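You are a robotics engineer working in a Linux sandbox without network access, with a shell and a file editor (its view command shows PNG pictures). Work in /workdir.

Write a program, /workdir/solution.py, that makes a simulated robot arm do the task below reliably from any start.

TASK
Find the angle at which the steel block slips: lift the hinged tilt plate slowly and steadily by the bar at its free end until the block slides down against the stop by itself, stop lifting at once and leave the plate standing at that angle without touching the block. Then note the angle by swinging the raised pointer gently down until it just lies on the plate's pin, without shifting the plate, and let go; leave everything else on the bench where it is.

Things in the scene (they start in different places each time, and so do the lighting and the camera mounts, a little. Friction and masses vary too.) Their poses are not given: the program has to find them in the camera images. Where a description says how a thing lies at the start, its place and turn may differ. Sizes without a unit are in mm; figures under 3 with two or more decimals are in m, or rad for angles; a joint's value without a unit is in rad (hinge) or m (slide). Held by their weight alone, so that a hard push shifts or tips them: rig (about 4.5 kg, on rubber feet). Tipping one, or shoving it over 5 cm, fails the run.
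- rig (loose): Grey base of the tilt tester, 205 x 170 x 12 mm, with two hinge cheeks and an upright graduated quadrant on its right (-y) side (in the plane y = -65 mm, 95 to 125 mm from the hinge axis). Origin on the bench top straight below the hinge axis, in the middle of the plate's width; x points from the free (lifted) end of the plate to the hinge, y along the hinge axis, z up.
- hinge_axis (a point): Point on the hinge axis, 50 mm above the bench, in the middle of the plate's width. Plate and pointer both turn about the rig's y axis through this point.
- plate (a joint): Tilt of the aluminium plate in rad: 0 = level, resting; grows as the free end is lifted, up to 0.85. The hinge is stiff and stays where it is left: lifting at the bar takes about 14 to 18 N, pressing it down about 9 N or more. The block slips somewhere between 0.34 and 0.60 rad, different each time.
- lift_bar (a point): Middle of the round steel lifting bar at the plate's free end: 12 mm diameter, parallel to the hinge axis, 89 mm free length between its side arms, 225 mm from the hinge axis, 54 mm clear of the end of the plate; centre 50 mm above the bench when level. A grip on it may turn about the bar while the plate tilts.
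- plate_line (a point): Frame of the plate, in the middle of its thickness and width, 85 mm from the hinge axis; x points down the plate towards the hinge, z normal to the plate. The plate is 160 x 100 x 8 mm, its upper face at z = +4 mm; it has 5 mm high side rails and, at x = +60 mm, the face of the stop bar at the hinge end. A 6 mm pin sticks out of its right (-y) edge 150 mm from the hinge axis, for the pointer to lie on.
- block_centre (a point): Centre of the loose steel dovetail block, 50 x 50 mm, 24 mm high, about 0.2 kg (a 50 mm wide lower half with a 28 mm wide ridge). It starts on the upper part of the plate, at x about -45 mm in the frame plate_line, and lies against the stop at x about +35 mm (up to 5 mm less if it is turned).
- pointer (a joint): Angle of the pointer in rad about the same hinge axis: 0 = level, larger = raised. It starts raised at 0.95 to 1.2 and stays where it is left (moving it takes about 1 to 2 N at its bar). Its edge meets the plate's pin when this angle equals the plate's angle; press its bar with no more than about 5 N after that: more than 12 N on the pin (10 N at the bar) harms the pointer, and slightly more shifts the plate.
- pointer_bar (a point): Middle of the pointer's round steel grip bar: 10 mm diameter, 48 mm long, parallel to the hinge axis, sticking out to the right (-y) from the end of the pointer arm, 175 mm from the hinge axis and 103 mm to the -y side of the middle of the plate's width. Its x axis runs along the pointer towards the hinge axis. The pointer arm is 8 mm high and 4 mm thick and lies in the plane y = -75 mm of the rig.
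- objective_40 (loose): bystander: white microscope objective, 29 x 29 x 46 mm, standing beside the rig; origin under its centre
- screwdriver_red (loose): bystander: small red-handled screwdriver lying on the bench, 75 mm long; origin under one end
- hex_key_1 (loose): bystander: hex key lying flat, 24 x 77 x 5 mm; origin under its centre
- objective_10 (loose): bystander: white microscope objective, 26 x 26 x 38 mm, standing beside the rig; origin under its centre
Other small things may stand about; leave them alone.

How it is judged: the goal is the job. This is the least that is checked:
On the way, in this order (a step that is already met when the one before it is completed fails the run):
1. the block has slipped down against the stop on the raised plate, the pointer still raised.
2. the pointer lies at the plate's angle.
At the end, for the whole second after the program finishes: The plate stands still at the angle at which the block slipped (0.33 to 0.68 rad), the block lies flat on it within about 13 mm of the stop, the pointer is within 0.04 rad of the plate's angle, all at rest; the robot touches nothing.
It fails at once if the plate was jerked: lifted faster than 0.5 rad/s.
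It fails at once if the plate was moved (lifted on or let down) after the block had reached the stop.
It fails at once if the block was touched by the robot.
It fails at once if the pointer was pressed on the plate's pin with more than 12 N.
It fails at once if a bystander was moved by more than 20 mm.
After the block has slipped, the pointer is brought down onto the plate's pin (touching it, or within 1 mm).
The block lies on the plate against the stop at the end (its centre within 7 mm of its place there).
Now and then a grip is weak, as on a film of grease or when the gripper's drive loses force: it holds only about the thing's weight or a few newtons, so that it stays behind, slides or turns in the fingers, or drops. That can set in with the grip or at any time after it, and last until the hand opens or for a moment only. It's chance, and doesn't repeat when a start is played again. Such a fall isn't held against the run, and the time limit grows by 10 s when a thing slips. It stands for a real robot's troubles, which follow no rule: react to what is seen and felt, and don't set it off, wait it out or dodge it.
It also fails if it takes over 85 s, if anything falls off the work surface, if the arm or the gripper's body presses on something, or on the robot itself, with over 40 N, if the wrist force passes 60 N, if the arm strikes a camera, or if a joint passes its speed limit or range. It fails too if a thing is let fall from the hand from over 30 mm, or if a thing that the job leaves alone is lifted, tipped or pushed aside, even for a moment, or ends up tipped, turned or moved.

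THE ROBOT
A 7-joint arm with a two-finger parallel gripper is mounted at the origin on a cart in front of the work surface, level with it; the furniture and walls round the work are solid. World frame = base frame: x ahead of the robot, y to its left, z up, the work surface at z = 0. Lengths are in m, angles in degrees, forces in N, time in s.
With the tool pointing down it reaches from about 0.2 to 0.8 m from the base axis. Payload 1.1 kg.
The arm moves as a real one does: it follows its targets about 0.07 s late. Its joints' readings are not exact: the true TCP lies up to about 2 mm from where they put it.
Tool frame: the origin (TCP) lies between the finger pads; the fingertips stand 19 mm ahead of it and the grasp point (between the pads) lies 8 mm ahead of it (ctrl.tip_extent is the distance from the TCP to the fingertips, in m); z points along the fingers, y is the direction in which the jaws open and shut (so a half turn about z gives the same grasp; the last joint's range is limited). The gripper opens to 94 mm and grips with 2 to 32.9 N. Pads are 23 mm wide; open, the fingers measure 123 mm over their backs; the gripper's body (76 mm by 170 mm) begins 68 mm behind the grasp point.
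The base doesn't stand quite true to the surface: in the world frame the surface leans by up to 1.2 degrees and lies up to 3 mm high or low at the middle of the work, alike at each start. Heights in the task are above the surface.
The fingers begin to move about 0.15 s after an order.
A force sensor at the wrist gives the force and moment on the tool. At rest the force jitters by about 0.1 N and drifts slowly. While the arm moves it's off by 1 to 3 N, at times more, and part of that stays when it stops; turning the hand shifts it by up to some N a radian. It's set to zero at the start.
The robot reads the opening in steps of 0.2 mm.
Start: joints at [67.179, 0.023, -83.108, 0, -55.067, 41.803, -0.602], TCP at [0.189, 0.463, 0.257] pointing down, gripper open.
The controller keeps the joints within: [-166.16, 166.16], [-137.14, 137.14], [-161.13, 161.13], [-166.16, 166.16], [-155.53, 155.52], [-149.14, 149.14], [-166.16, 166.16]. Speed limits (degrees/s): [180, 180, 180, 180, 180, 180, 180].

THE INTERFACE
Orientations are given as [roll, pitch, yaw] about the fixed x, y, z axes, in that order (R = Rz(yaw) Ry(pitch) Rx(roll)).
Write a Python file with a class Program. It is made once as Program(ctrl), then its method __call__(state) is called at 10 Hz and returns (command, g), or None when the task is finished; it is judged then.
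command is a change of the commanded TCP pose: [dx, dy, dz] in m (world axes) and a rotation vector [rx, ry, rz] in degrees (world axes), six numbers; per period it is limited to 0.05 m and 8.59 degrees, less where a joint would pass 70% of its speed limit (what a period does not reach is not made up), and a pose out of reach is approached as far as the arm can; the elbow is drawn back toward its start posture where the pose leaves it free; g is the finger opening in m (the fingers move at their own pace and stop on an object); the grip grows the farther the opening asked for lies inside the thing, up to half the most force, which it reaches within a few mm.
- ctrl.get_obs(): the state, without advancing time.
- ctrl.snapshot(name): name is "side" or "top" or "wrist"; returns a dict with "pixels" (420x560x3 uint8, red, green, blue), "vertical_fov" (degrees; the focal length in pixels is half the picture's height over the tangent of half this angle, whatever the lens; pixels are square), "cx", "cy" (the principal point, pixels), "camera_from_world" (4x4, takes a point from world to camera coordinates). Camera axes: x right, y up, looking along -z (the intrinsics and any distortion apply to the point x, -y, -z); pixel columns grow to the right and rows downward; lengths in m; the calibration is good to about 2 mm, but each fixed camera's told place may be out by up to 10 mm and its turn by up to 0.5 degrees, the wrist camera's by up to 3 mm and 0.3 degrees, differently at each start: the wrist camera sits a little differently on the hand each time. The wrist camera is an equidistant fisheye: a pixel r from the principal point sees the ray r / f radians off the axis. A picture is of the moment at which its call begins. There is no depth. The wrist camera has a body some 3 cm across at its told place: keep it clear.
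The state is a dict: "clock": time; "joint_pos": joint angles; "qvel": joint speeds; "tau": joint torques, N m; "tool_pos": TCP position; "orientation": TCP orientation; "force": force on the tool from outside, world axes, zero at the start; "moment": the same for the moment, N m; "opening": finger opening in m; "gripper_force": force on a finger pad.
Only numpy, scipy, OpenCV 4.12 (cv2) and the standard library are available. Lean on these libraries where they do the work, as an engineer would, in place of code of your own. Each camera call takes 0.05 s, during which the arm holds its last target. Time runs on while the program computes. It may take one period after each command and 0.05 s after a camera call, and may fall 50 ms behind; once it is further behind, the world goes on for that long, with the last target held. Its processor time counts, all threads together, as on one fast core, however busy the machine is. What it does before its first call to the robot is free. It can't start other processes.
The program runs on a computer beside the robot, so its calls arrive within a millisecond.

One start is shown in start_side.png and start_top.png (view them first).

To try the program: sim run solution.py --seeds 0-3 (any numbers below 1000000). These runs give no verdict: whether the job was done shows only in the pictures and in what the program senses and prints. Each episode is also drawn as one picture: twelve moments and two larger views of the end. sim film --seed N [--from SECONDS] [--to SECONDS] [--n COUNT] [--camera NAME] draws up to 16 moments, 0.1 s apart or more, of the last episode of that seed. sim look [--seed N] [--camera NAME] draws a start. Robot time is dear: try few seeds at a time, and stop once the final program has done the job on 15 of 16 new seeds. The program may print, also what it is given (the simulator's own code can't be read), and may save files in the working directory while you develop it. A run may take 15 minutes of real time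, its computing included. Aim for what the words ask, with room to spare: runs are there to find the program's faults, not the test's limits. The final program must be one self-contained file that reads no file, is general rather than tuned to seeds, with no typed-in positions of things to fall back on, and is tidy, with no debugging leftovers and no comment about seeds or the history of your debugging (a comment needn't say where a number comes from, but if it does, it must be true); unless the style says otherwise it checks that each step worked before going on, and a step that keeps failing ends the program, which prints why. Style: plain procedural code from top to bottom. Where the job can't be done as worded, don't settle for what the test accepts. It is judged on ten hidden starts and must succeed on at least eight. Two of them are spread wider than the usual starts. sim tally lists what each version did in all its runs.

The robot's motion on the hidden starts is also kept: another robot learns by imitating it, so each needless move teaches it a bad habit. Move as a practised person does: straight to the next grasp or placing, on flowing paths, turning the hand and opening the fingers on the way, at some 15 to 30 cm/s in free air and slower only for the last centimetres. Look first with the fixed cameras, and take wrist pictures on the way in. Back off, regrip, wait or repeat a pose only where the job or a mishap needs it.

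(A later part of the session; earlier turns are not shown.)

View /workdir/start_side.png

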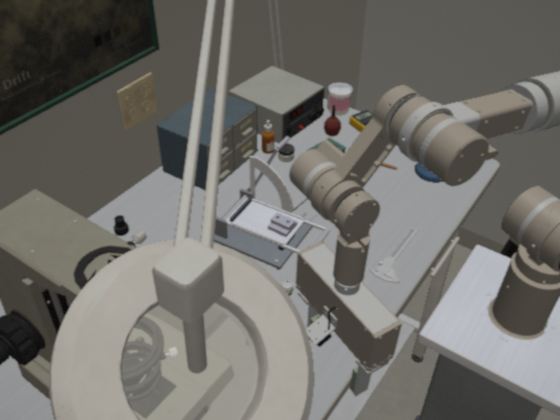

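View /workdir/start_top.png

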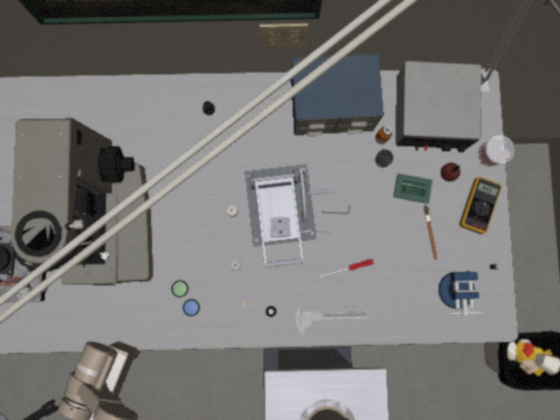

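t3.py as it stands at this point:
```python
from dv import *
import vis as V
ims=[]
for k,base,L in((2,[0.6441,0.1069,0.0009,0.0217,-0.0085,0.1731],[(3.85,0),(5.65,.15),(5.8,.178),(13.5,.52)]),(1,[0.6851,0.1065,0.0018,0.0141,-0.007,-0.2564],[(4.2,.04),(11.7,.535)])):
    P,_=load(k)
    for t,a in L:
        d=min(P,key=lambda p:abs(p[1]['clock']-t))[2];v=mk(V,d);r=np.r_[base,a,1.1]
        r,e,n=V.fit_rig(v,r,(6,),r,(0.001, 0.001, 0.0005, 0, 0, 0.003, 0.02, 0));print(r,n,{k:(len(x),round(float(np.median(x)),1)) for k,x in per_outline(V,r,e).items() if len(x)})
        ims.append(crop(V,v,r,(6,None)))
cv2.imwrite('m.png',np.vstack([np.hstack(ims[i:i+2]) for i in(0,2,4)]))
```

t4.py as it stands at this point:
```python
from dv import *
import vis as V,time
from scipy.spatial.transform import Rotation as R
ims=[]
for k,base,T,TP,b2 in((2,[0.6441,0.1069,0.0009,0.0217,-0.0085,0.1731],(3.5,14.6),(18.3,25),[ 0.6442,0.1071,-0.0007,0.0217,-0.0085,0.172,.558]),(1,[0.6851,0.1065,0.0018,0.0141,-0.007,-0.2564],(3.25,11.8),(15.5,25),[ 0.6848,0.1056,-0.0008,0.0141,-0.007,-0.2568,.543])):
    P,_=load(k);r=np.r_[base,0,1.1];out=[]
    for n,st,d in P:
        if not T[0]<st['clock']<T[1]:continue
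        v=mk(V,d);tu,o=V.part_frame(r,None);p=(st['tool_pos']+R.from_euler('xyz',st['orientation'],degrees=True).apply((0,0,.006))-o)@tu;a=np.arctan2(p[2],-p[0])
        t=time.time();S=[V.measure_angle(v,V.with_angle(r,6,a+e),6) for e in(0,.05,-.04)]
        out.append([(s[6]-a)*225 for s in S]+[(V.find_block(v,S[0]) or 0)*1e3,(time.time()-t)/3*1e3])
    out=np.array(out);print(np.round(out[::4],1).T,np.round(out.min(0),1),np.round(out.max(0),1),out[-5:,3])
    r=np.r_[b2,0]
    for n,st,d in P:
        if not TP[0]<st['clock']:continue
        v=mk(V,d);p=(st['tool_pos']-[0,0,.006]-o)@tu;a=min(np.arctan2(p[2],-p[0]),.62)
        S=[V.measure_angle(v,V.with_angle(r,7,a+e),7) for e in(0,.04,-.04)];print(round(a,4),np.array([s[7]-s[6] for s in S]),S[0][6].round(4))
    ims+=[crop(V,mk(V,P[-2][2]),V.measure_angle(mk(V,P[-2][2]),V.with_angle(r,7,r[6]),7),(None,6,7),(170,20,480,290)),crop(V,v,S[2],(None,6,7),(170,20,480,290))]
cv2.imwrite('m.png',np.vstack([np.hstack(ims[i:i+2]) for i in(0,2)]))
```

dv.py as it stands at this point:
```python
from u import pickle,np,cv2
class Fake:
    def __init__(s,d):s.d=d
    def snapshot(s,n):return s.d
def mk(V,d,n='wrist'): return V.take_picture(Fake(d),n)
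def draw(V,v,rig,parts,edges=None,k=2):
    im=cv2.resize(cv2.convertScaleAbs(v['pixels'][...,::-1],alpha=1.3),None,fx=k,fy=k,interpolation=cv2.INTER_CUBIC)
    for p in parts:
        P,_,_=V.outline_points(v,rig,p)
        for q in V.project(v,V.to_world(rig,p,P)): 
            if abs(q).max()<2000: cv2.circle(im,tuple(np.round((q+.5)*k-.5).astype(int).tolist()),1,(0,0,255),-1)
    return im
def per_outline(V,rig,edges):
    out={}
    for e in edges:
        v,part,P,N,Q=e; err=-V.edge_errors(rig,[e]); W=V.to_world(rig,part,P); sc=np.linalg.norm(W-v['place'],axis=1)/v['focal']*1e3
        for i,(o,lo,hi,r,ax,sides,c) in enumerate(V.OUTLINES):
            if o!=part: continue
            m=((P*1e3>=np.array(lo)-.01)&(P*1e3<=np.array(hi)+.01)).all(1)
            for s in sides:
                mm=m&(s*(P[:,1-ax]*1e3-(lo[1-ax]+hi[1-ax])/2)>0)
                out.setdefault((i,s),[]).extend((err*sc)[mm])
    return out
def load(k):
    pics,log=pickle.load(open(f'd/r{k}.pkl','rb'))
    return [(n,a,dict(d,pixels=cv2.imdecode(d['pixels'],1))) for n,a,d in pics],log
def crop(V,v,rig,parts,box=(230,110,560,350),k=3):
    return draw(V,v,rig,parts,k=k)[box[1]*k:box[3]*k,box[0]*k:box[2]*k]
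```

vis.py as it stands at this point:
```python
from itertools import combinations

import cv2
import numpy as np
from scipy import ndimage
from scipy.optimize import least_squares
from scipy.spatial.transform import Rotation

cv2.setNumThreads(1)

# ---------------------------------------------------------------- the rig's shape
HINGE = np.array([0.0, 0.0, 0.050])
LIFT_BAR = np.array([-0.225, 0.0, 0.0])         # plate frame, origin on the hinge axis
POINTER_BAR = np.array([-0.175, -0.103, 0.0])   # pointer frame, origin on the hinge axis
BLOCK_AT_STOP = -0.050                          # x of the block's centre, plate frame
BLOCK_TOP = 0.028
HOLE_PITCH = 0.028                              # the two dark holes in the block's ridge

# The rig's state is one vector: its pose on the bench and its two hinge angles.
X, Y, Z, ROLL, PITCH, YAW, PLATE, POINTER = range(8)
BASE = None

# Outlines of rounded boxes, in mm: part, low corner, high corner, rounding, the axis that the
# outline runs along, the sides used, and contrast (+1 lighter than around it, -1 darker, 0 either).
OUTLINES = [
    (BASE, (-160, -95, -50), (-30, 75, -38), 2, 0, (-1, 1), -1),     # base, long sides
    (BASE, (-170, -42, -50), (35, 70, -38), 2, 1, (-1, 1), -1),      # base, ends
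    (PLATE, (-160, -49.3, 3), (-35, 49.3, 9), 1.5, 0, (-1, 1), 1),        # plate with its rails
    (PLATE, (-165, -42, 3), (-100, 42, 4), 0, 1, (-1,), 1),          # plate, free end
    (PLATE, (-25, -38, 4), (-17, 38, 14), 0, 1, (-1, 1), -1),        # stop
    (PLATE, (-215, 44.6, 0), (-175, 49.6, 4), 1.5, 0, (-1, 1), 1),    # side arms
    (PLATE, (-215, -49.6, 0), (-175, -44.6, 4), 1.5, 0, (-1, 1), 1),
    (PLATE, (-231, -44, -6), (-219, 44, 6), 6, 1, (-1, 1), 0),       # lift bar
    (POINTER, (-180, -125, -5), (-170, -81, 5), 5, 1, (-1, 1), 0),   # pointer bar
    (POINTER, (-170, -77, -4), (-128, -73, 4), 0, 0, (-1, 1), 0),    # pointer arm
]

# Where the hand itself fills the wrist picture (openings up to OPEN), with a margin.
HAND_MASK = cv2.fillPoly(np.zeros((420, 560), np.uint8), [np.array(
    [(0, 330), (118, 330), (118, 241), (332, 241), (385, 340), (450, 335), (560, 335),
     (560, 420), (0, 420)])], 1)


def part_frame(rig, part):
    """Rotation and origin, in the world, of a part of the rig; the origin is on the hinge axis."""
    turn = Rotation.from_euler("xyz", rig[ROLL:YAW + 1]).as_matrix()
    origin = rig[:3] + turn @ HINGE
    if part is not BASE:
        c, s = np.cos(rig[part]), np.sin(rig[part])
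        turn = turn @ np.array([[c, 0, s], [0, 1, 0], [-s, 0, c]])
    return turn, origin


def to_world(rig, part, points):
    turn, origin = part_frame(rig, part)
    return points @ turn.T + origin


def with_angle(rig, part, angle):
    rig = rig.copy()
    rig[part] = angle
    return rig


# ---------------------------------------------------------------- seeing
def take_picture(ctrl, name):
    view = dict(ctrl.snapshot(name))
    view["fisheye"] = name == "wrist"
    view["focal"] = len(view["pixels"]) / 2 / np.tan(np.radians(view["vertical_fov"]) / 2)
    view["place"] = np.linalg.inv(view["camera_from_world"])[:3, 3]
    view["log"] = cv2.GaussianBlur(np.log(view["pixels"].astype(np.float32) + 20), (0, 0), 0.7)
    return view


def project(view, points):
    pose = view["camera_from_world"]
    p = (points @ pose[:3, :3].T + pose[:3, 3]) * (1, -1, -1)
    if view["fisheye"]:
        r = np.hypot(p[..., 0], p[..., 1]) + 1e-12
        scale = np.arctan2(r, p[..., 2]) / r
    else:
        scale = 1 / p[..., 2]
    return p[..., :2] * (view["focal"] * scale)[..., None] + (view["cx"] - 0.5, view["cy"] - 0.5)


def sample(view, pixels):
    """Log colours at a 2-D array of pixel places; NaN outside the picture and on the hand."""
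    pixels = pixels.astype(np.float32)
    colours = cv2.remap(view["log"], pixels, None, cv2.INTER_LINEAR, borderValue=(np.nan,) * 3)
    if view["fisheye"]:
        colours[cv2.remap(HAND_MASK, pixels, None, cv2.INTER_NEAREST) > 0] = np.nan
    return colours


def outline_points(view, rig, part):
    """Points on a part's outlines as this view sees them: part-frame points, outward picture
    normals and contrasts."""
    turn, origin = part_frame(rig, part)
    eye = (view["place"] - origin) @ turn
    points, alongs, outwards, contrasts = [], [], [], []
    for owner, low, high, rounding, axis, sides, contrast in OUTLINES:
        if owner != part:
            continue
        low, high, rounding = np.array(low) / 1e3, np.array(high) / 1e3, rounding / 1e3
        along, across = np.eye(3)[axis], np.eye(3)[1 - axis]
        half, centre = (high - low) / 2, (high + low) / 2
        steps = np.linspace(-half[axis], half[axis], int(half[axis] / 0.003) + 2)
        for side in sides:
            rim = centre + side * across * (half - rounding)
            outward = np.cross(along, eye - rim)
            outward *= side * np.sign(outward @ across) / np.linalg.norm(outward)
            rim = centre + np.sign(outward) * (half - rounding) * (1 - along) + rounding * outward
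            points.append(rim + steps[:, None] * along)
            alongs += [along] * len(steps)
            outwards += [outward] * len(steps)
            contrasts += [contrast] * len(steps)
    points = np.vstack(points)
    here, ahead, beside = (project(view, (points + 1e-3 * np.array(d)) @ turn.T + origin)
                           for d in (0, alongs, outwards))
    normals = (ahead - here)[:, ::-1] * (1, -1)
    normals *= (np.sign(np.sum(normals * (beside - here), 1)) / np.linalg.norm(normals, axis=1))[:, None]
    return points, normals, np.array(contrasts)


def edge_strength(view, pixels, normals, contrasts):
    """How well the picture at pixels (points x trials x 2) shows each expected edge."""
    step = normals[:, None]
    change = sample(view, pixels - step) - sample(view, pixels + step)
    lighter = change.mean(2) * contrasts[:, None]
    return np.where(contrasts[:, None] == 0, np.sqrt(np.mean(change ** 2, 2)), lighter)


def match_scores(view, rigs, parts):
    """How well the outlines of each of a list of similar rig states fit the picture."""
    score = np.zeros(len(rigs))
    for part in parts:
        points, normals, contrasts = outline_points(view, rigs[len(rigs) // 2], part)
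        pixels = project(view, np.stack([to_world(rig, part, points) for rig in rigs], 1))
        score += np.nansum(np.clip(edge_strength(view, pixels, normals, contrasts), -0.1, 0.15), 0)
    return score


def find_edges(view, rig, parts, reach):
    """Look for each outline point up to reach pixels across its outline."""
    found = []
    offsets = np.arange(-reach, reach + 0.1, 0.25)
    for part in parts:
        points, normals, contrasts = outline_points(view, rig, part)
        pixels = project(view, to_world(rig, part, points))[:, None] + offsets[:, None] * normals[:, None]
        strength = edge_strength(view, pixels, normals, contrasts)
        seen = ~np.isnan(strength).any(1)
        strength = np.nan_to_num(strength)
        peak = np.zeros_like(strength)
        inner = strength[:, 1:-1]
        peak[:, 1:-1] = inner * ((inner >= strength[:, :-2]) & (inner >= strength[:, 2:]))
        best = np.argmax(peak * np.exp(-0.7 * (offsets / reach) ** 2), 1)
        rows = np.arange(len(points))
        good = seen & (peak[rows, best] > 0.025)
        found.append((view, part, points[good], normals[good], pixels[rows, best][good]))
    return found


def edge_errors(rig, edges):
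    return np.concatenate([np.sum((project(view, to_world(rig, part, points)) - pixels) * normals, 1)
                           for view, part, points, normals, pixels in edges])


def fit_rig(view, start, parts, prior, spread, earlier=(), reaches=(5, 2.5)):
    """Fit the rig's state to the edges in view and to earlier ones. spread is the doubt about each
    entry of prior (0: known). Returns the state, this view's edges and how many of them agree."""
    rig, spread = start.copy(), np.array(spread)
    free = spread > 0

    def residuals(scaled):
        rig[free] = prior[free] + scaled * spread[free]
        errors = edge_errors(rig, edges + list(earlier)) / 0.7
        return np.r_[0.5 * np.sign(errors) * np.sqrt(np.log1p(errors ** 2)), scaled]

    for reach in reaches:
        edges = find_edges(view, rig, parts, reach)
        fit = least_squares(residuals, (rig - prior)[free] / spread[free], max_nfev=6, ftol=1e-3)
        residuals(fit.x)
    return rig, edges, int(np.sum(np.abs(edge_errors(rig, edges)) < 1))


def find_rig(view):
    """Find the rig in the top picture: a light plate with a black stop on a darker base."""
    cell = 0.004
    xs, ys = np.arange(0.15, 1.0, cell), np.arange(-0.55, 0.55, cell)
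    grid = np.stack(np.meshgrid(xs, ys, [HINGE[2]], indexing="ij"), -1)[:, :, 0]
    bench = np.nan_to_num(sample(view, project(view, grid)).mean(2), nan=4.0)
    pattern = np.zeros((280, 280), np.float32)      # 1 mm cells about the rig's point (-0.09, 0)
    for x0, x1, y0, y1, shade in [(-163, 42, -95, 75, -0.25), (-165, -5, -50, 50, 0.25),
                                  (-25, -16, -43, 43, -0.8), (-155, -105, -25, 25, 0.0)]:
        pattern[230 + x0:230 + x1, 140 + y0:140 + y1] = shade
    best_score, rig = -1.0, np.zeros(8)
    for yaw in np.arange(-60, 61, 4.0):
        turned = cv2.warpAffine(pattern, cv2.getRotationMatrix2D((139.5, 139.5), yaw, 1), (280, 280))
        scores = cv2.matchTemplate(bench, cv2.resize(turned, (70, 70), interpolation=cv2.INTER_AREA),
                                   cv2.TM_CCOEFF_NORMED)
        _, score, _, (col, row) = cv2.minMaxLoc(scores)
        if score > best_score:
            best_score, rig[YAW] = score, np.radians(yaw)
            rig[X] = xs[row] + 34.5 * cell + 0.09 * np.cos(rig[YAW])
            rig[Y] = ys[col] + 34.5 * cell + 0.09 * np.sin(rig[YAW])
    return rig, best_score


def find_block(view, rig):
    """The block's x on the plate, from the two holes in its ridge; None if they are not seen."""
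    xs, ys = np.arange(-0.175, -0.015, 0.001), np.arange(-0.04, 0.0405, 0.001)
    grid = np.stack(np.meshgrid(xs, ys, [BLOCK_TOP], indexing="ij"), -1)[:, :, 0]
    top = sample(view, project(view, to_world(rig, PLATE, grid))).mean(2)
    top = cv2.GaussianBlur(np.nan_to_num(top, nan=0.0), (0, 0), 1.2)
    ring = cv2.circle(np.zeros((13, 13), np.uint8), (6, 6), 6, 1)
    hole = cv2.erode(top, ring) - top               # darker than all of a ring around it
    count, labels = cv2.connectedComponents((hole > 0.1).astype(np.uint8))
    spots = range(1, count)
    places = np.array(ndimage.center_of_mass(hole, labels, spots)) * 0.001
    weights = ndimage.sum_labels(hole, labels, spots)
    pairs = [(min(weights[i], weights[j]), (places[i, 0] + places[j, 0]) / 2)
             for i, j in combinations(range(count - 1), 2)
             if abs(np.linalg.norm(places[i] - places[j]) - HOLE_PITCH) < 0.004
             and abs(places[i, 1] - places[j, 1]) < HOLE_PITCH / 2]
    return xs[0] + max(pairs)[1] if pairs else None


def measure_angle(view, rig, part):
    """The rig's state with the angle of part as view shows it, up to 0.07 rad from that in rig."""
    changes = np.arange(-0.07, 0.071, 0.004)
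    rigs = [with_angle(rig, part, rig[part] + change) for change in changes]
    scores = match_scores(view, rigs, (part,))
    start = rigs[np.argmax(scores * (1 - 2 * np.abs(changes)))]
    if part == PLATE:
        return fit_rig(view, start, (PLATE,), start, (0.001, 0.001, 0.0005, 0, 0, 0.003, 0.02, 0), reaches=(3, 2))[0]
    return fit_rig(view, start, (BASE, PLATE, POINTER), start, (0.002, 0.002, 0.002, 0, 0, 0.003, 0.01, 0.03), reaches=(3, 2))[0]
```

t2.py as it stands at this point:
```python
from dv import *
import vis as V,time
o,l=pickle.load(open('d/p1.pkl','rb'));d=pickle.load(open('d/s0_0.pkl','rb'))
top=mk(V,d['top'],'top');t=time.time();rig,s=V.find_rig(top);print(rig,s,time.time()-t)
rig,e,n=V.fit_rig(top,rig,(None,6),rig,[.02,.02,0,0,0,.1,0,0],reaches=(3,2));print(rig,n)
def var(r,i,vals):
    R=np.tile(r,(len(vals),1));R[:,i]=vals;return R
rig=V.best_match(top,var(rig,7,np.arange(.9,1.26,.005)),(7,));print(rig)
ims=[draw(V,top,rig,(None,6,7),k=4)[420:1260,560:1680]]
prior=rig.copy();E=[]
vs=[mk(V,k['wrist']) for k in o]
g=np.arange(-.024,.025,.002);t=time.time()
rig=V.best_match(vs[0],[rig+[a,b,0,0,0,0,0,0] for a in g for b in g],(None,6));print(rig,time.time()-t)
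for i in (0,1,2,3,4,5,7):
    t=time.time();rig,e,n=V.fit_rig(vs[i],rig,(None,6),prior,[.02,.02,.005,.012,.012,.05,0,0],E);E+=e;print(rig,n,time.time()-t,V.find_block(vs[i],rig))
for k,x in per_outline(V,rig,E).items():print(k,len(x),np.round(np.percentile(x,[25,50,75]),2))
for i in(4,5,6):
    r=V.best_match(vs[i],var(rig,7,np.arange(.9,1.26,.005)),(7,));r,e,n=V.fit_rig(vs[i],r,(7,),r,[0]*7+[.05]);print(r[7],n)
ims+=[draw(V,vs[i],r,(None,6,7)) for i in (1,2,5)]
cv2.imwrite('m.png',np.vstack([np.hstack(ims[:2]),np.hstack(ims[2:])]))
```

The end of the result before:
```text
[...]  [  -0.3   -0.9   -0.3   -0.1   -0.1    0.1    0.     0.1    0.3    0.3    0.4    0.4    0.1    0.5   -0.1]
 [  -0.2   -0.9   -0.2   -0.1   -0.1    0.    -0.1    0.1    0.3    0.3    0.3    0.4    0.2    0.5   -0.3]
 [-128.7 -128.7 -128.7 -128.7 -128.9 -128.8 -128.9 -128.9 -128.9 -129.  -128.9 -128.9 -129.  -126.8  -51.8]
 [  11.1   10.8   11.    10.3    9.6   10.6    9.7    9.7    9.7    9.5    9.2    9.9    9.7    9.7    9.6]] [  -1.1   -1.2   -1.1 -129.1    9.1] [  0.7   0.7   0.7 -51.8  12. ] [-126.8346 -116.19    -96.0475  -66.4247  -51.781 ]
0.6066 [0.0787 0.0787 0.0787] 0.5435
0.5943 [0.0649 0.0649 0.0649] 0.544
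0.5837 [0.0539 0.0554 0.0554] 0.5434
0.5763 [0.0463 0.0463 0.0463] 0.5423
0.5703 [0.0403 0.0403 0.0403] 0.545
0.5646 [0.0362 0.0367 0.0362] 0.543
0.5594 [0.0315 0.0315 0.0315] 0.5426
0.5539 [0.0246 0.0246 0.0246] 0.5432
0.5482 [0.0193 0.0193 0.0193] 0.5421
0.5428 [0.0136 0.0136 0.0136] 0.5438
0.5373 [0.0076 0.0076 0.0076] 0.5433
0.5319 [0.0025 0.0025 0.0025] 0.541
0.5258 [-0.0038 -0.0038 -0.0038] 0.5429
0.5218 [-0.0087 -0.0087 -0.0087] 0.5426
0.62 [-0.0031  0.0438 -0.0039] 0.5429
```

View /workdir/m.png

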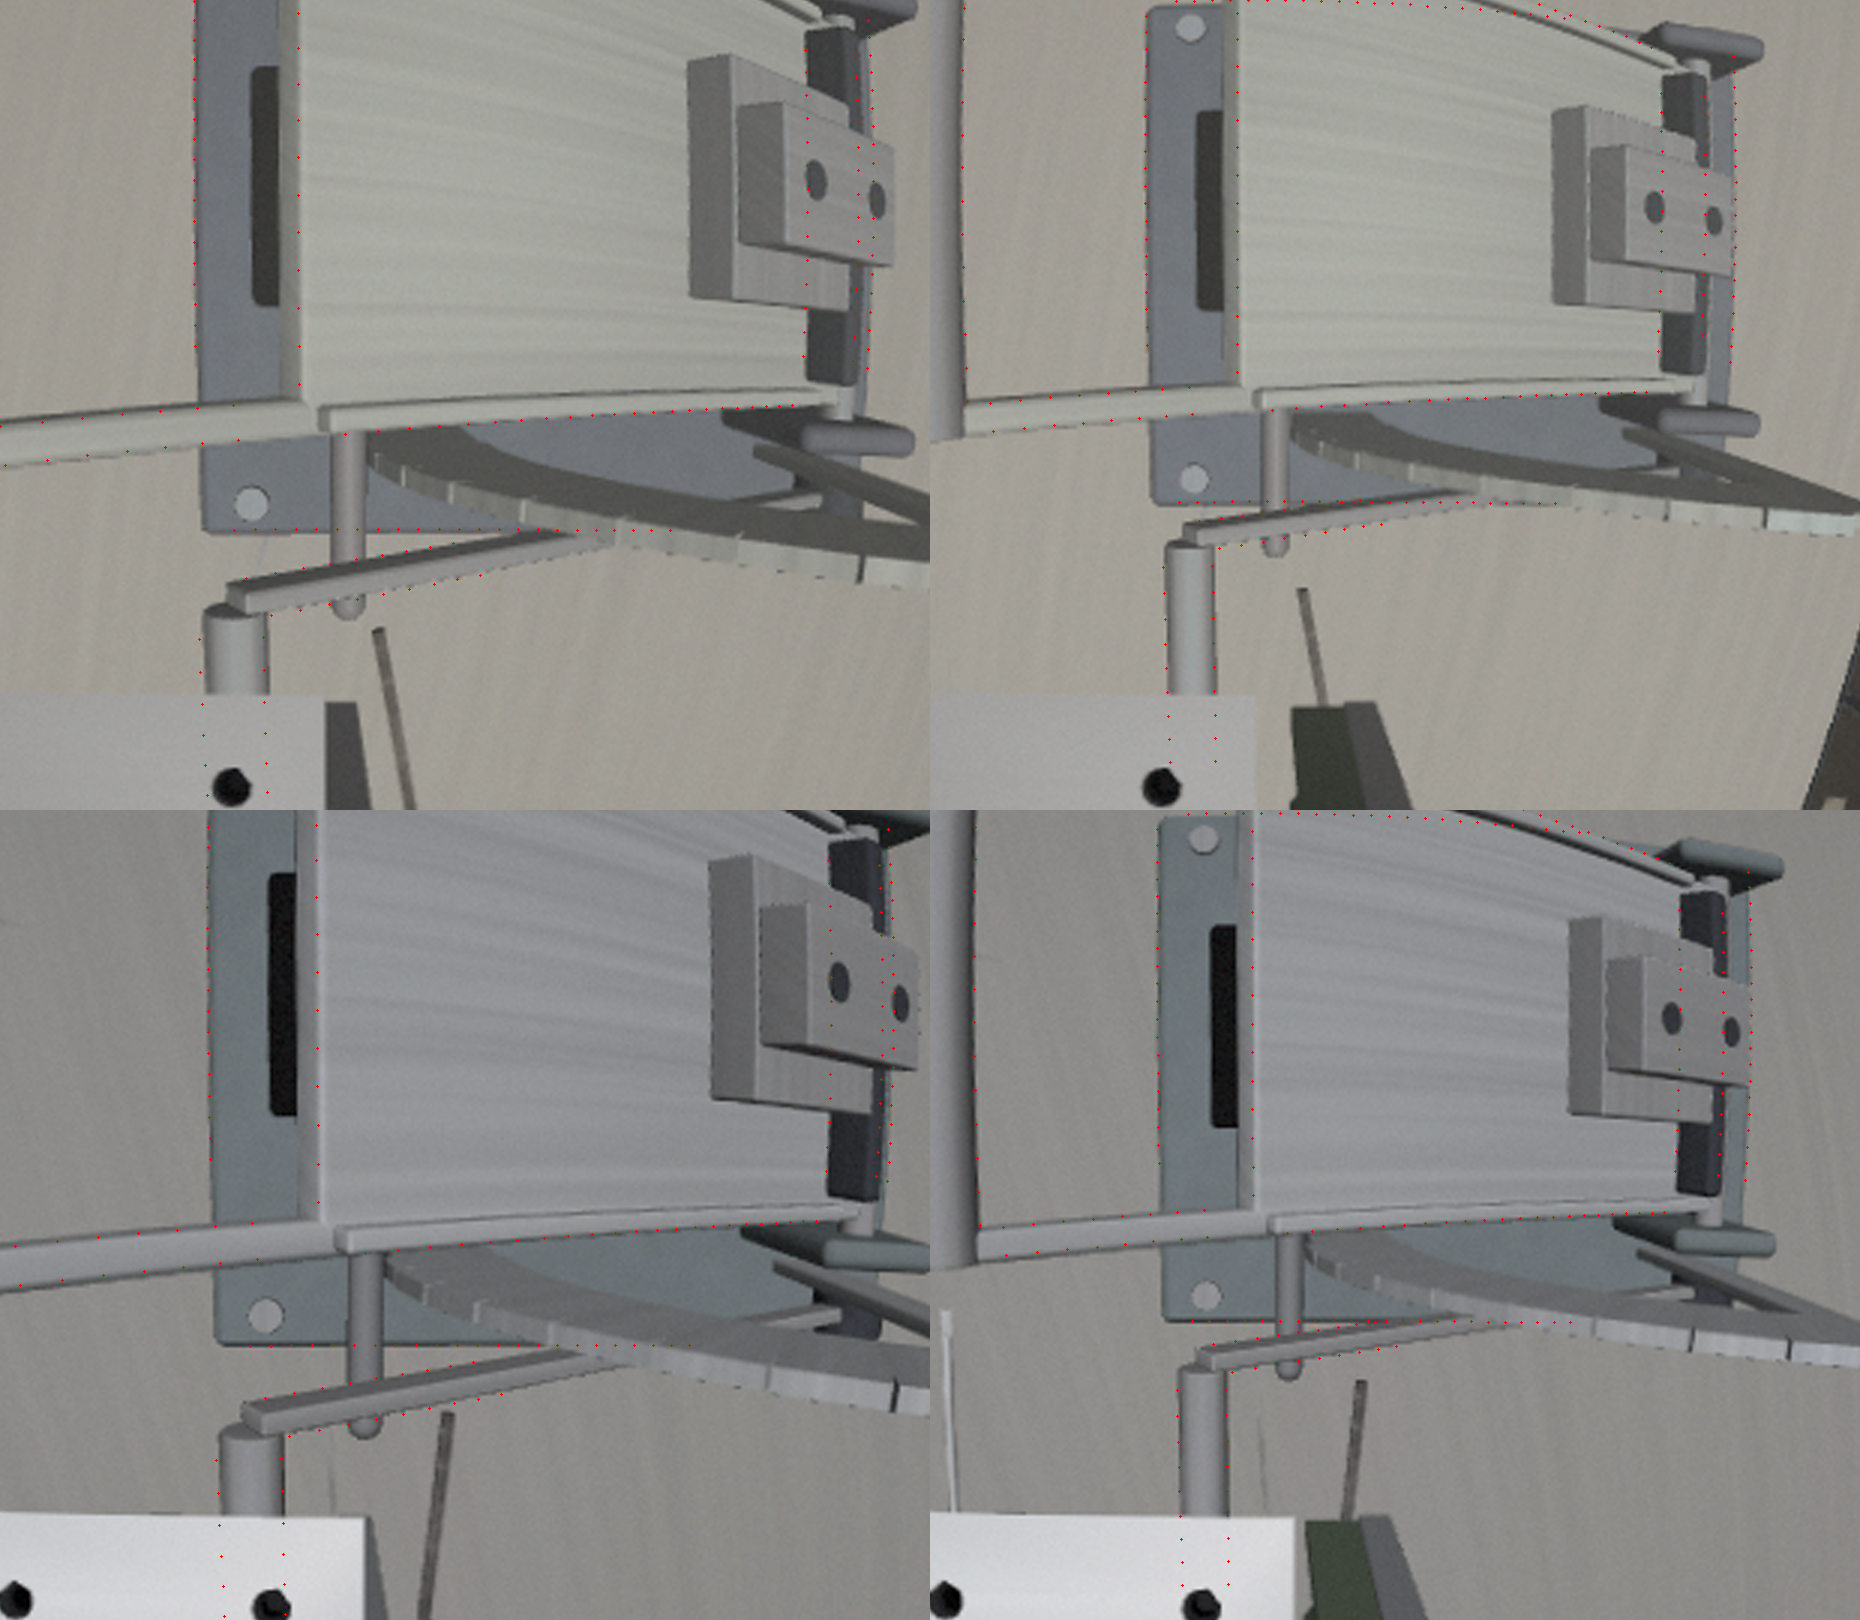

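```bash
cd /workdir; python3 - <<'E'
s=open('vis.py').read()
s=s.replace("""    (PLATE, (-165, -42, 3)""","""    (PLATE, (-160, -46.5, 4), (-35, -46, 8), 0, 0, (-1, 1), -1),      # inner face of the right rail
    (PLATE, (-165, -42, 3)""")
s=s.replace("        steps = np.linspace(-half[axis], half[axis], int(half[axis] / 0.003) + 2)\n","        spacing = min(0.006, 0.02 * np.linalg.norm(eye - centre))\n        steps = np.linspace(-half[axis], half[axis], int(2 * half[axis] / spacing) + 2)\n")
s=s.replace("(-175, 49.6, 4)","(-172, 49.6, 4)").replace("(-175, -44.6, 4)","(-172, -44.6, 4)")
open('vis.py','w').write(s)
E
python3 t3.py; python3 t4.py | grep -v '^0\.'
```

```bash
cd /workdir; for s in $(seq 100 129); do sim look --seed $s --camera top; done | tail -1
```

```text
[ 0.6443  0.108   0.0001  0.0217 -0.0085  0.1729 -0.0024  1.1   ] 174 {(2, -1): (76, -0.2), (2, 1): (30, -0.6), (3, -1): (25, -0.5), (3, 1): (25, 0.2), (4, -1): (15, -0.4), (5, -1): (15, 0.4), (5, 1): (15, 0.5), (6, -1): (16, -0.1), (6, 1): (16, 0.1), (8, -1): (9, 0.1), (8, 1): (9, -0.1)}
[ 0.6445  0.1078  0.0003  0.0217 -0.0085  0.1714  0.1472  1.1   ] 179 {(2, -1): (77, -0.1), (2, 1): (31, -0.5), (3, -1): (25, -0.6), (3, 1): (25, 0.2), (4, -1): (15, -0.2), (5, -1): (15, 0.5), (5, 1): (15, 0.4), (6, -1): (16, -0.1), (6, 1): (16, 0.1), (8, -1): (9, 0.1), (8, 1): (9, -0.0)}
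[ 0.6446  0.1077  0.0004  0.0217 -0.0085  0.171   0.1718  1.1   ] 169 {(2, -1): (77, -0.2), (2, 1): (31, -0.7), (3, -1): (25, -0.5), (3, 1): (25, 0.2), (4, -1): (15, -0.3), (5, -1): (15, 0.4), (5, 1): (15, 0.4), (6, -1): (16, -0.1), (6, 1): (16, 0.1), (8, -1): (9, 0.2), (8, 1): (9, 0.0)}
[ 0.645   0.1077  0.0008  0.0217 -0.0085  0.1683  0.5169  1.1   ] 163 {(2, -1): (73, -0.0), (2, 1): (31, -0.7), (3, -1): (24, -0.4), (3, 1): (24, -0.0), (4, -1): (14, -0.1), (5, -1): (15, 0.4), (5, 1): (14, 0.8), (6, -1): (16, -0.3), (6, 1): (16, 0.1), (8, -1): (8, 0.0), (8, 1): (8, -0.1)}
[ 0.6847  0.1081  0.0013  0.0141 -0.007  -0.2525  0.0433  1.1   ] 192 {(2, -1): (77, -0.2), (2, 1): (30, 0.3), (3, -1): (25, -0.5), (3, 1): (25, -0.1), (4, -1): (16, -0.1), (5, -1): (15, 0.6), (5, 1): (15, 0.2), (6, -1): (16, 0.0), (6, 1): (16, -0.3), (8, -1): (8, 0.0), (8, 1): (8, -0.1)}
[ 0.6854  0.1069  0.0008  0.0141 -0.007  -0.2538  0.5312  1.1   ] 168 {(2, -1): (77, -0.3), (2, 1): (30, 0.1), (3, -1): (25, -0.5), (3, 1): (25, -0.2), (4, -1): (16, 0.0), (5, -1): (7, 1.0), (5, 1): (10, -0.0), (6, -1): (16, 0.0), (6, 1): (16, -0.4), (8, -1): (8, -0.1), (8, 1): (8, 0.2)}
[[  -4.9   -5.5   -4.9   -3.1   -4.8    3.2    3.     3.     3.3    3.1    2.9    3.     2.8    2.8    2.8    3.1    2.6]
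 [  -2.4   -2.5   -2.2   -2.8   -2.5    3.3    3.1    3.     3.4    3.1    3.     2.9    2.8    4.1    4.6    2.8    2.3]
 [  -4.9   -5.5   -4.9   -5.3   -5.     3.2    3.     3.     3.3    3.1    2.9    3.     2.8    2.8    2.8    3.1    2.5]
 [-129.5 -129.4 -129.9 -131.6 -129.8 -129.7 -129.6 -129.6 -129.8 -129.6 -129.6 -129.7 -129.6 -129.6 -129.6 -129.8 -103.2]
 [  13.4   11.6   12.    11.9   12.4   12.2   11.4   11.7   12.    11.6   11.9   12.9   12.3   12.5   12.9   13.2   12.2]] [  -6.7   -2.8   -6.7 -131.6   11.3] [  3.5   4.8   3.5 -48.6  13.5] [-128.6237 -120.7959 -103.222   -75.0788  -48.5579]
[[  -0.1   -0.2   -0.1   -0.1   -0.2    0.    -0.1   -0.1    0.1    0.     0.2    0.    -0.2    0.2   -0.2]
 [  -0.1   -0.2   -0.1   -0.1   -0.2    0.1   -0.1   -0.2    0.1    0.1    0.2    0.1   -0.2    0.1   -0.1]
 [  -0.1   -0.2   -0.1   -0.2   -0.2    0.    -0.1   -0.1    0.1    0.     0.2    0.    -0.2    0.1   -0.2]
 [-128.8 -128.9 -128.8 -128.7 -128.7 -128.8 -128.7 -128.7 -128.7 -128.8 -128.7 -128.7 -128.8 -126.5  -51.4]
 [  12.9   13.5   12.5   12.    11.5   11.3   12.1   12.1   13.4   12.6   14.3   15.    12.2   13.    12. ]] [  -0.3   -0.3   -0.3 -129.    11.2] [  0.3   0.3   0.2 -51.4  16.8] [-126.5115 -116.0001  -95.7722  -66.1215  -51.4113]
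```

```text
picture: /workdir/pics/look_49.png
```

```bash
cd /workdir; sed -i 's/(-35, -46, 8), 0, 0, (-1, 1), -1),     /(-35, -46, 7.5), 0, 0, (-1, 1), -1),   /' vis.py; for r in "(5, 3, 2)" "(4, 2)"; do sed -i -E "s/0.02, 0\), reaches=\([^)]*\)/0.02, 0), reaches=$r/" vis.py; python3 t4.py | grep -v '^0\.'; done
cat > t5.py <<'E'
from dv import *
import vis as V
d=pickle.load(open('d/s0_0.pkl','rb'))['top'];ims=[]
A=np.arange(.88,1.27,.005)
for i in list(range(8,50)):
    v=mk(V,dict(d,pixels=cv2.imread(f'pics/look_{i}.png')[...,::-1]),'top');r,s=V.find_rig(v)
    r,e,n=V.fit_rig(v,r,(None,6),r,[.02,.02,0,0,0,.1,0,0],reaches=(3,2))
    sc=V.match_scores(v,[V.with_angle(r,7,a) for a in A],(7,));r[7]=A[sc.argmax()];print(i,round(s,2),n,r,sc.max().round(2))
    c=V.project(v,V.to_world(r,6,np.array([-.1,-.02,0]))[None])[0].astype(int)*2
    ims.append(draw(V,v,r,(6,7))[c[1]-125:c[1]+125,c[0]-125:c[0]+125])
cv2.imwrite('m.png',np.vstack([np.hstack(ims[i:i+7]) for i in range(0,42,7)]))
E
python3 t5.py
```

View /workdir/m.png

```text
[[  -2.3   -2.4   -2.1   -2.5   -2.3    5.6    5.6    5.1    5.2    5.1    5.2    5.1    5.     5.     5.     4.7    4.9]
 [  -2.1   -2.2   -2.1   -2.4   -2.3    5.6    5.5    5.1    5.2    5.2    5.2    5.1    5.     5.2    5.2    5.     5.2]
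 [  -2.3   -2.4   -2.1   -2.6   -2.3    5.6    5.5    5.1    5.2    5.1    5.2    5.1    5.     5.     5.     4.7    5. ]
 [-131.8 -132.  -132.  -131.9 -132.  -131.9 -132.  -131.7 -131.8 -131.7 -131.8 -131.8 -131.8 -131.8 -131.9 -131.9 -105.6]
 [  15.5   15.1   14.7   16.2   15.1   14.5   14.7   14.9   15.1   14.9   15.2   14.3   14.6   14.5   14.2   14.5   14.4]] [  -2.6   -2.5   -2.6 -132.    14.2] [  5.6   5.6   5.6 -50.5  16.2] [-130.8638 -123.0156 -105.5719  -77.2806  -50.5407]
[[   0.1    0.1    0.1   -0.1   -0.     0.2    0.    -0.     0.2    0.2    0.4    0.2    0.     0.4    0. ]
 [   0.1    0.1    0.1   -0.    -0.     0.2    0.1   -0.1    0.2    0.3    0.3    0.2    0.     0.3    0.1]
 [   0.1    0.1    0.1   -0.1   -0.     0.2    0.    -0.     0.2    0.2    0.4    0.2    0.     0.4    0. ]
 [-129.  -129.1 -129.  -128.7 -128.9 -128.9 -128.8 -128.8 -128.8 -128.9 -128.9 -128.8 -128.9 -126.6  -51.5]
 [  15.4   15.5   15.    14.1   13.6   14.9   13.6   14.2   13.3   14.2   14.    14.6   14.1   14.2   13.4]] [  -0.1   -0.1   -0.2 -129.1   13. ] [  0.4   0.4   0.4 -51.5  15.8] [-126.627  -116.0793  -95.7849  -66.1764  -51.4594]
[[  -2.2   -2.3   -2.3   -2.5   -2.3    5.2    5.5    4.7    5.2    5.     4.5    4.4    3.4    3.4    3.2    3.5    3.5]
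 [  -2.1   -2.2   -2.1   -2.5   -2.3    5.6    5.5    5.1    5.2    5.1    5.2    5.     5.     5.1    5.1    4.8    4.7]
 [  -2.2   -2.3   -2.3   -2.5   -2.3    5.2    3.9    5.1    5.2    5.     4.5    4.4    3.4    3.4    3.2    3.5    4.9]
 [-131.8 -131.9 -132.  -132.  -132.  -131.7 -132.  -131.4 -131.8 -131.7 -131.3 -131.1 -129.9 -129.9 -129.8 -130.  -103.6]
 [  12.2   11.7   11.1   11.4   11.6   11.7   11.3   11.8   11.8   11.5   11.9   12.2   11.2   12.2   11.4   11.6   12.2]] [  -2.5   -2.5   -2.5 -132.    10.9] [  5.5   5.6   5.5 -48.6  12.9] [-128.9975 -121.1806 -103.6475  -75.3413  -48.6162]
[[   0.     0.     0.1   -0.1   -0.     0.2    0.1   -0.     0.2    0.3    0.3    0.3    0.     0.2    0. ]
 [   0.     0.1    0.1   -0.    -0.     0.2    0.    -0.1    0.3    0.3    0.3    0.3    0.     0.2    0.1]
 [   0.     0.     0.1   -0.1   -0.     0.2    0.    -0.     0.2    0.3    0.3    0.3    0.     0.2    0. ]
 [-128.9 -129.1 -129.  -128.8 -128.9 -128.9 -128.7 -128.8 -128.8 -128.9 -128.8 -128.8 -128.9 -126.6  -51.5]
 [  13.    12.2   11.8   11.3   10.7   11.3   11.    10.6   10.7   10.7   10.9   11.1   11.    11.4   11.1]] [  -0.1   -0.1   -0.1 -129.1   10.6] [  0.4   0.4   0.4 -51.5  13. ] [-126.6084 -116.0832  -95.8212  -66.21    -51.4533]
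8 0.82 199 [ 0.6775  0.0973  0.      0.      0.     -0.2996  0.      1.105 ] 2.61
9 0.8 218 [0.6766 0.1359 0.     0.     0.     0.1952 0.     1.085 ] 3.42
10 0.8 241 [ 0.7036  0.125   0.      0.      0.     -0.2327  0.      1.035 ] 2.71
11 0.84 233 [0.6635 0.1117 0.     0.     0.     0.001  0.     1.135 ] 2.77
12 0.83 216 [ 0.6511  0.1925  0.      0.      0.     -0.2346  0.      1.245 ] 2.83
13 0.79 213 [ 0.7118  0.114   0.      0.      0.     -0.1429  0.      0.97  ] 1.53
14 0.83 230 [ 0.6886  0.0653  0.      0.      0.     -0.1348  0.      1.075 ] 1.82
15 0.8 202 [ 0.7341  0.1622  0.      0.      0.     -0.1722  0.      1.14  ] 2.96
16 0.83 225 [0.6609 0.248  0.     0.     0.     0.1206 0.     1.    ] 3.13
17 0.77 217 [0.707  0.1049 0.     0.     0.     0.0732 0.     0.99  ] 2.28
18 0.84 217 [ 0.668   0.0523  0.      0.      0.     -0.1951  0.      1.045 ] 2.77
19 0.79 237 [ 0.6502  0.0723  0.      0.      0.     -0.3013  0.      1.235 ] 2.08
20 0.8 208 [ 0.7059  0.1411  0.      0.      0.     -0.2874  0.      1.165 ] 2.39
21 0.82 198 [ 0.6694  0.1334  0.      0.      0.     -0.0241  0.      1.245 ] 3.02
22 0.79 241 [ 0.7152  0.1768  0.      0.      0.     -0.1243  0.      1.265 ] 1.95
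23 0.84 215 [0.6677 0.1322 0.     0.     0.     0.1298 0.     1.15  ] 2.51
24 0.83 234 [ 0.6939  0.1984  0.      0.      0.     -0.2339  0.      1.14  ] 2.56
25 0.79 214 [ 0.6975  0.1705  0.      0.      0.     -0.0253  0.      1.12  ] 1.99
26 0.77 221 [ 0.7124  0.1694  0.      0.      0.     -0.0894  0.      1.265 ] 2.21
27 0.81 216 [0.6599 0.1127 0.     0.     0.     0.085  0.     1.025 ] 1.65
28 0.85 227 [ 0.6537  0.0707  0.      0.      0.     -0.1551  0.      1.09  ] 2.51
29 0.86 218 [ 0.6481  0.1072  0.      0.      0.     -0.1492  0.      1.165 ] 2.32
30 0.83 227 [ 0.6805  0.0689  0.      0.      0.     -0.0773  0.      0.97  ] 1.69
31 0.85 225 [0.6405 0.1449 0.     0.     0.     0.0478 0.     1.02  ] 2.64
32 0.8 237 [ 0.6605  0.163   0.      0.      0.     -0.2831  0.      1.06  ] 2.03
33 0.83 222 [ 0.7222  0.0784  0.      0.      0.     -0.0202  0.      0.95  ] 2.72
34 0.8 216 [0.7011 0.1195 0.     0.     0.     0.041  0.     1.18  ] 2.45
35 0.84 227 [0.6548 0.1455 0.     0.     0.     0.1093 0.     1.005 ] 1.9
36 0.85 209 [0.6156 0.2513 0.     0.     0.     0.1479 0.     1.04  ] 2.37
37 0.83 225 [ 0.6425  0.1356  0.      0.      0.     -0.1436  0.      0.96  ] 1.96
38 0.76 226 [ 0.688   0.2599  0.      0.      0.     -0.211   0.      1.07  ] 3.26
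39 0.82 221 [ 0.6649  0.1427  0.      0.      0.     -0.203   0.      1.115 ] 2.78
40 0.83 219 [0.7198 0.1502 0.     0.     0.     0.0396 0.     1.195 ] 3.06
41 0.83 192 [ 0.7035  0.195   0.      0.      0.     -0.0025  0.      1.01  ] 2.99
42 0.85 224 [ 0.7114  0.0731  0.      0.      0.     -0.171   0.      1.205 ] 2.49
43 0.79 228 [ 0.6735  0.1281  0.      0.      0.     -0.231   0.      1.18  ] 1.93
44 0.83 222 [0.6694 0.1838 0.     0.     0.     0.0827 0.     1.1   ] 1.85
45 0.8 225 [ 0.6886  0.0974  0.      0.      0.     -0.2335  0.      1.015 ] 1.48
46 0.77 205 [0.717  0.1687 0.     0.     0.     0.204  0.     1.12  ] 2.26
47 0.82 222 [0.6757 0.1663 0.     0.     0.     0.1553 0.     1.    ] 1.62
48 0.87 213 [ 0.6764  0.1094  0.      0.      0.     -0.0747  0.      1.11  ] 3.39
49 0.75 202 [0.6602 0.0613 0.     0.     0.     0.1256 0.     1.2   ] 3.65
```

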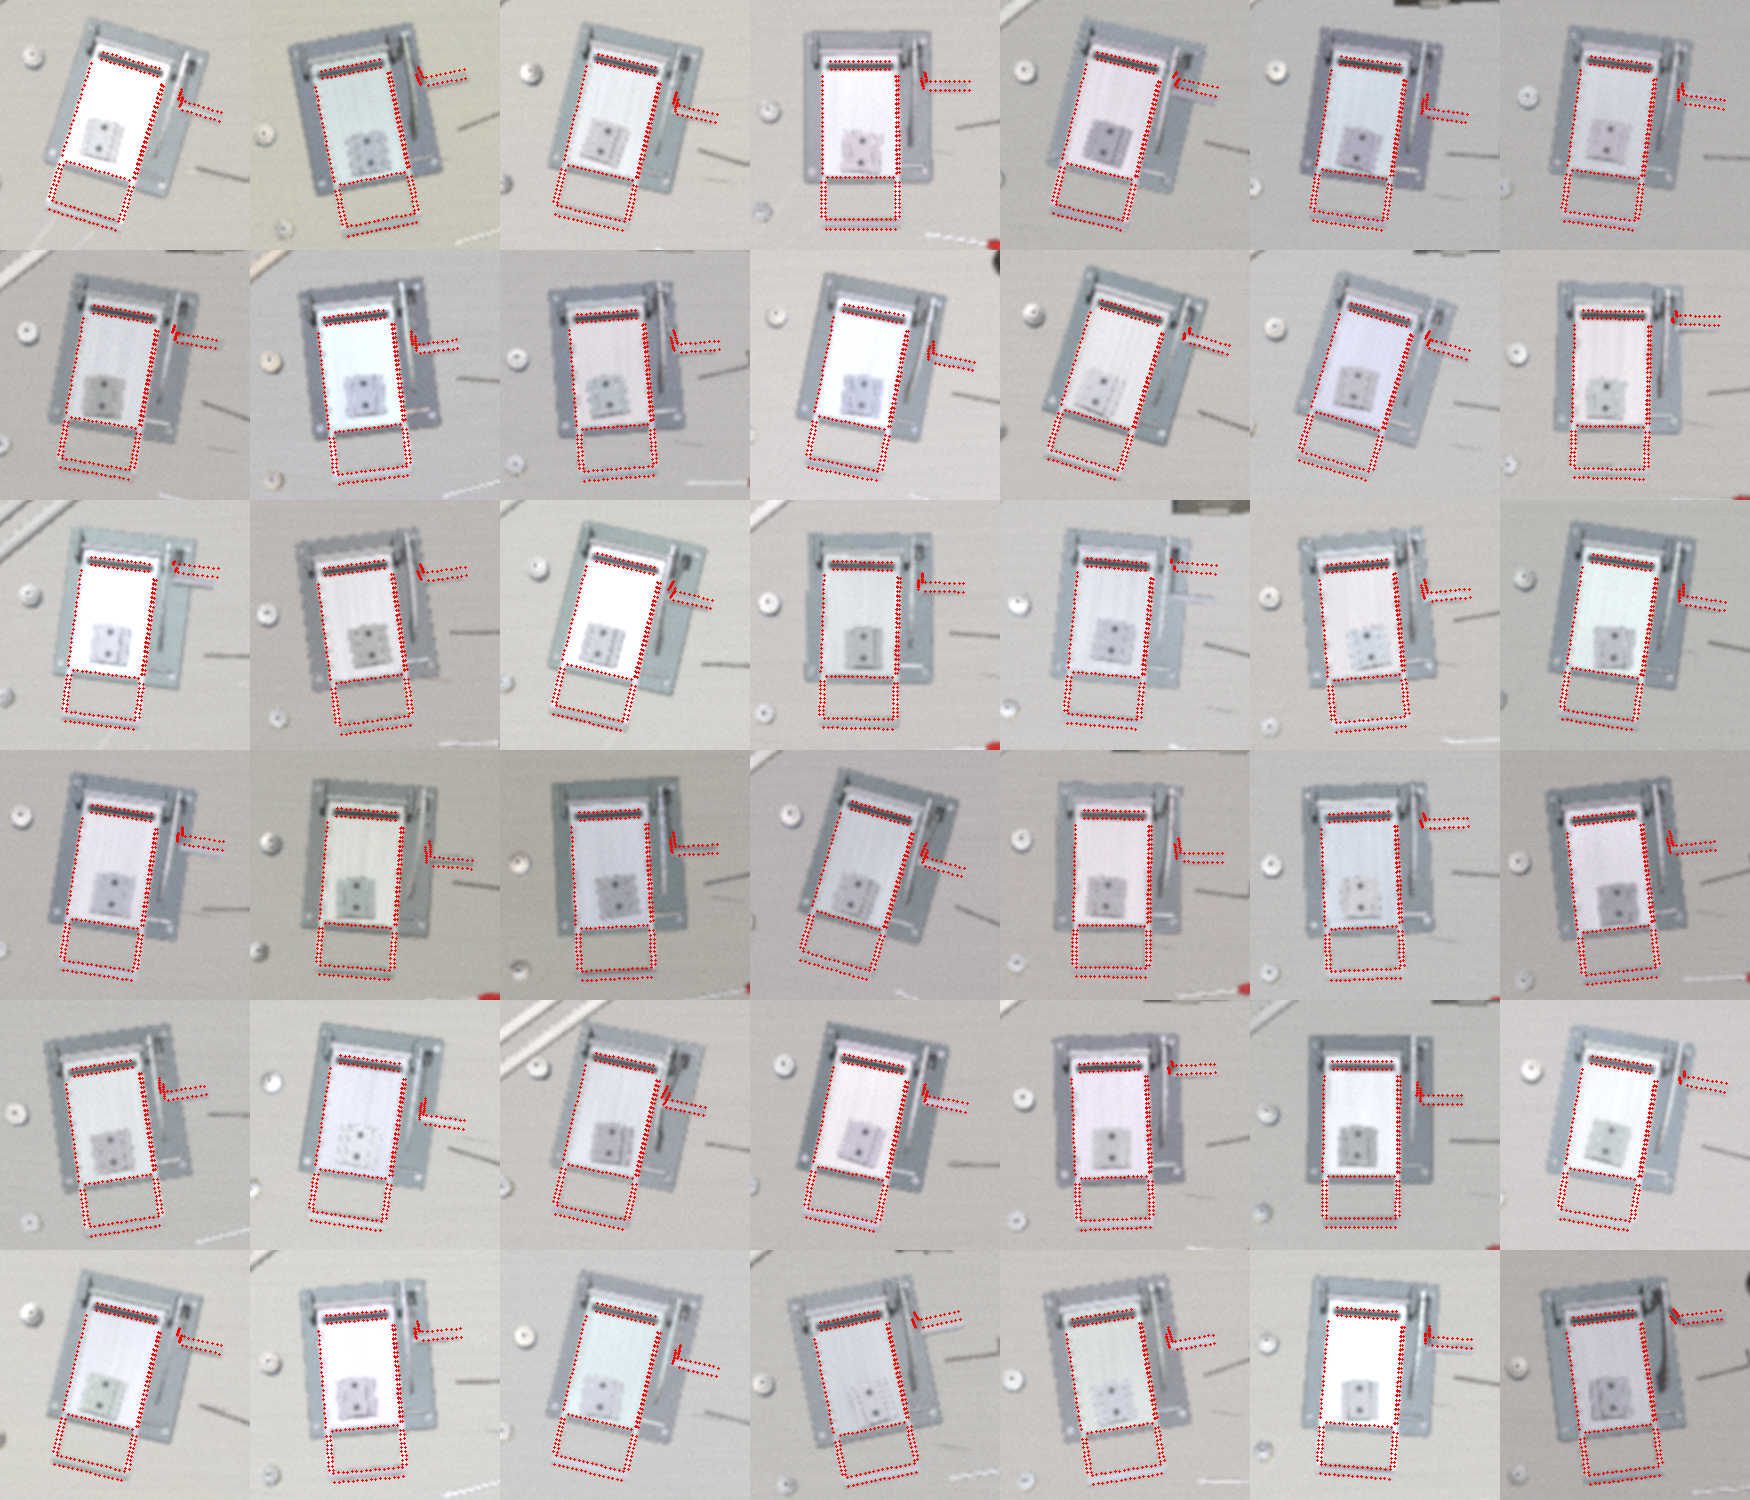

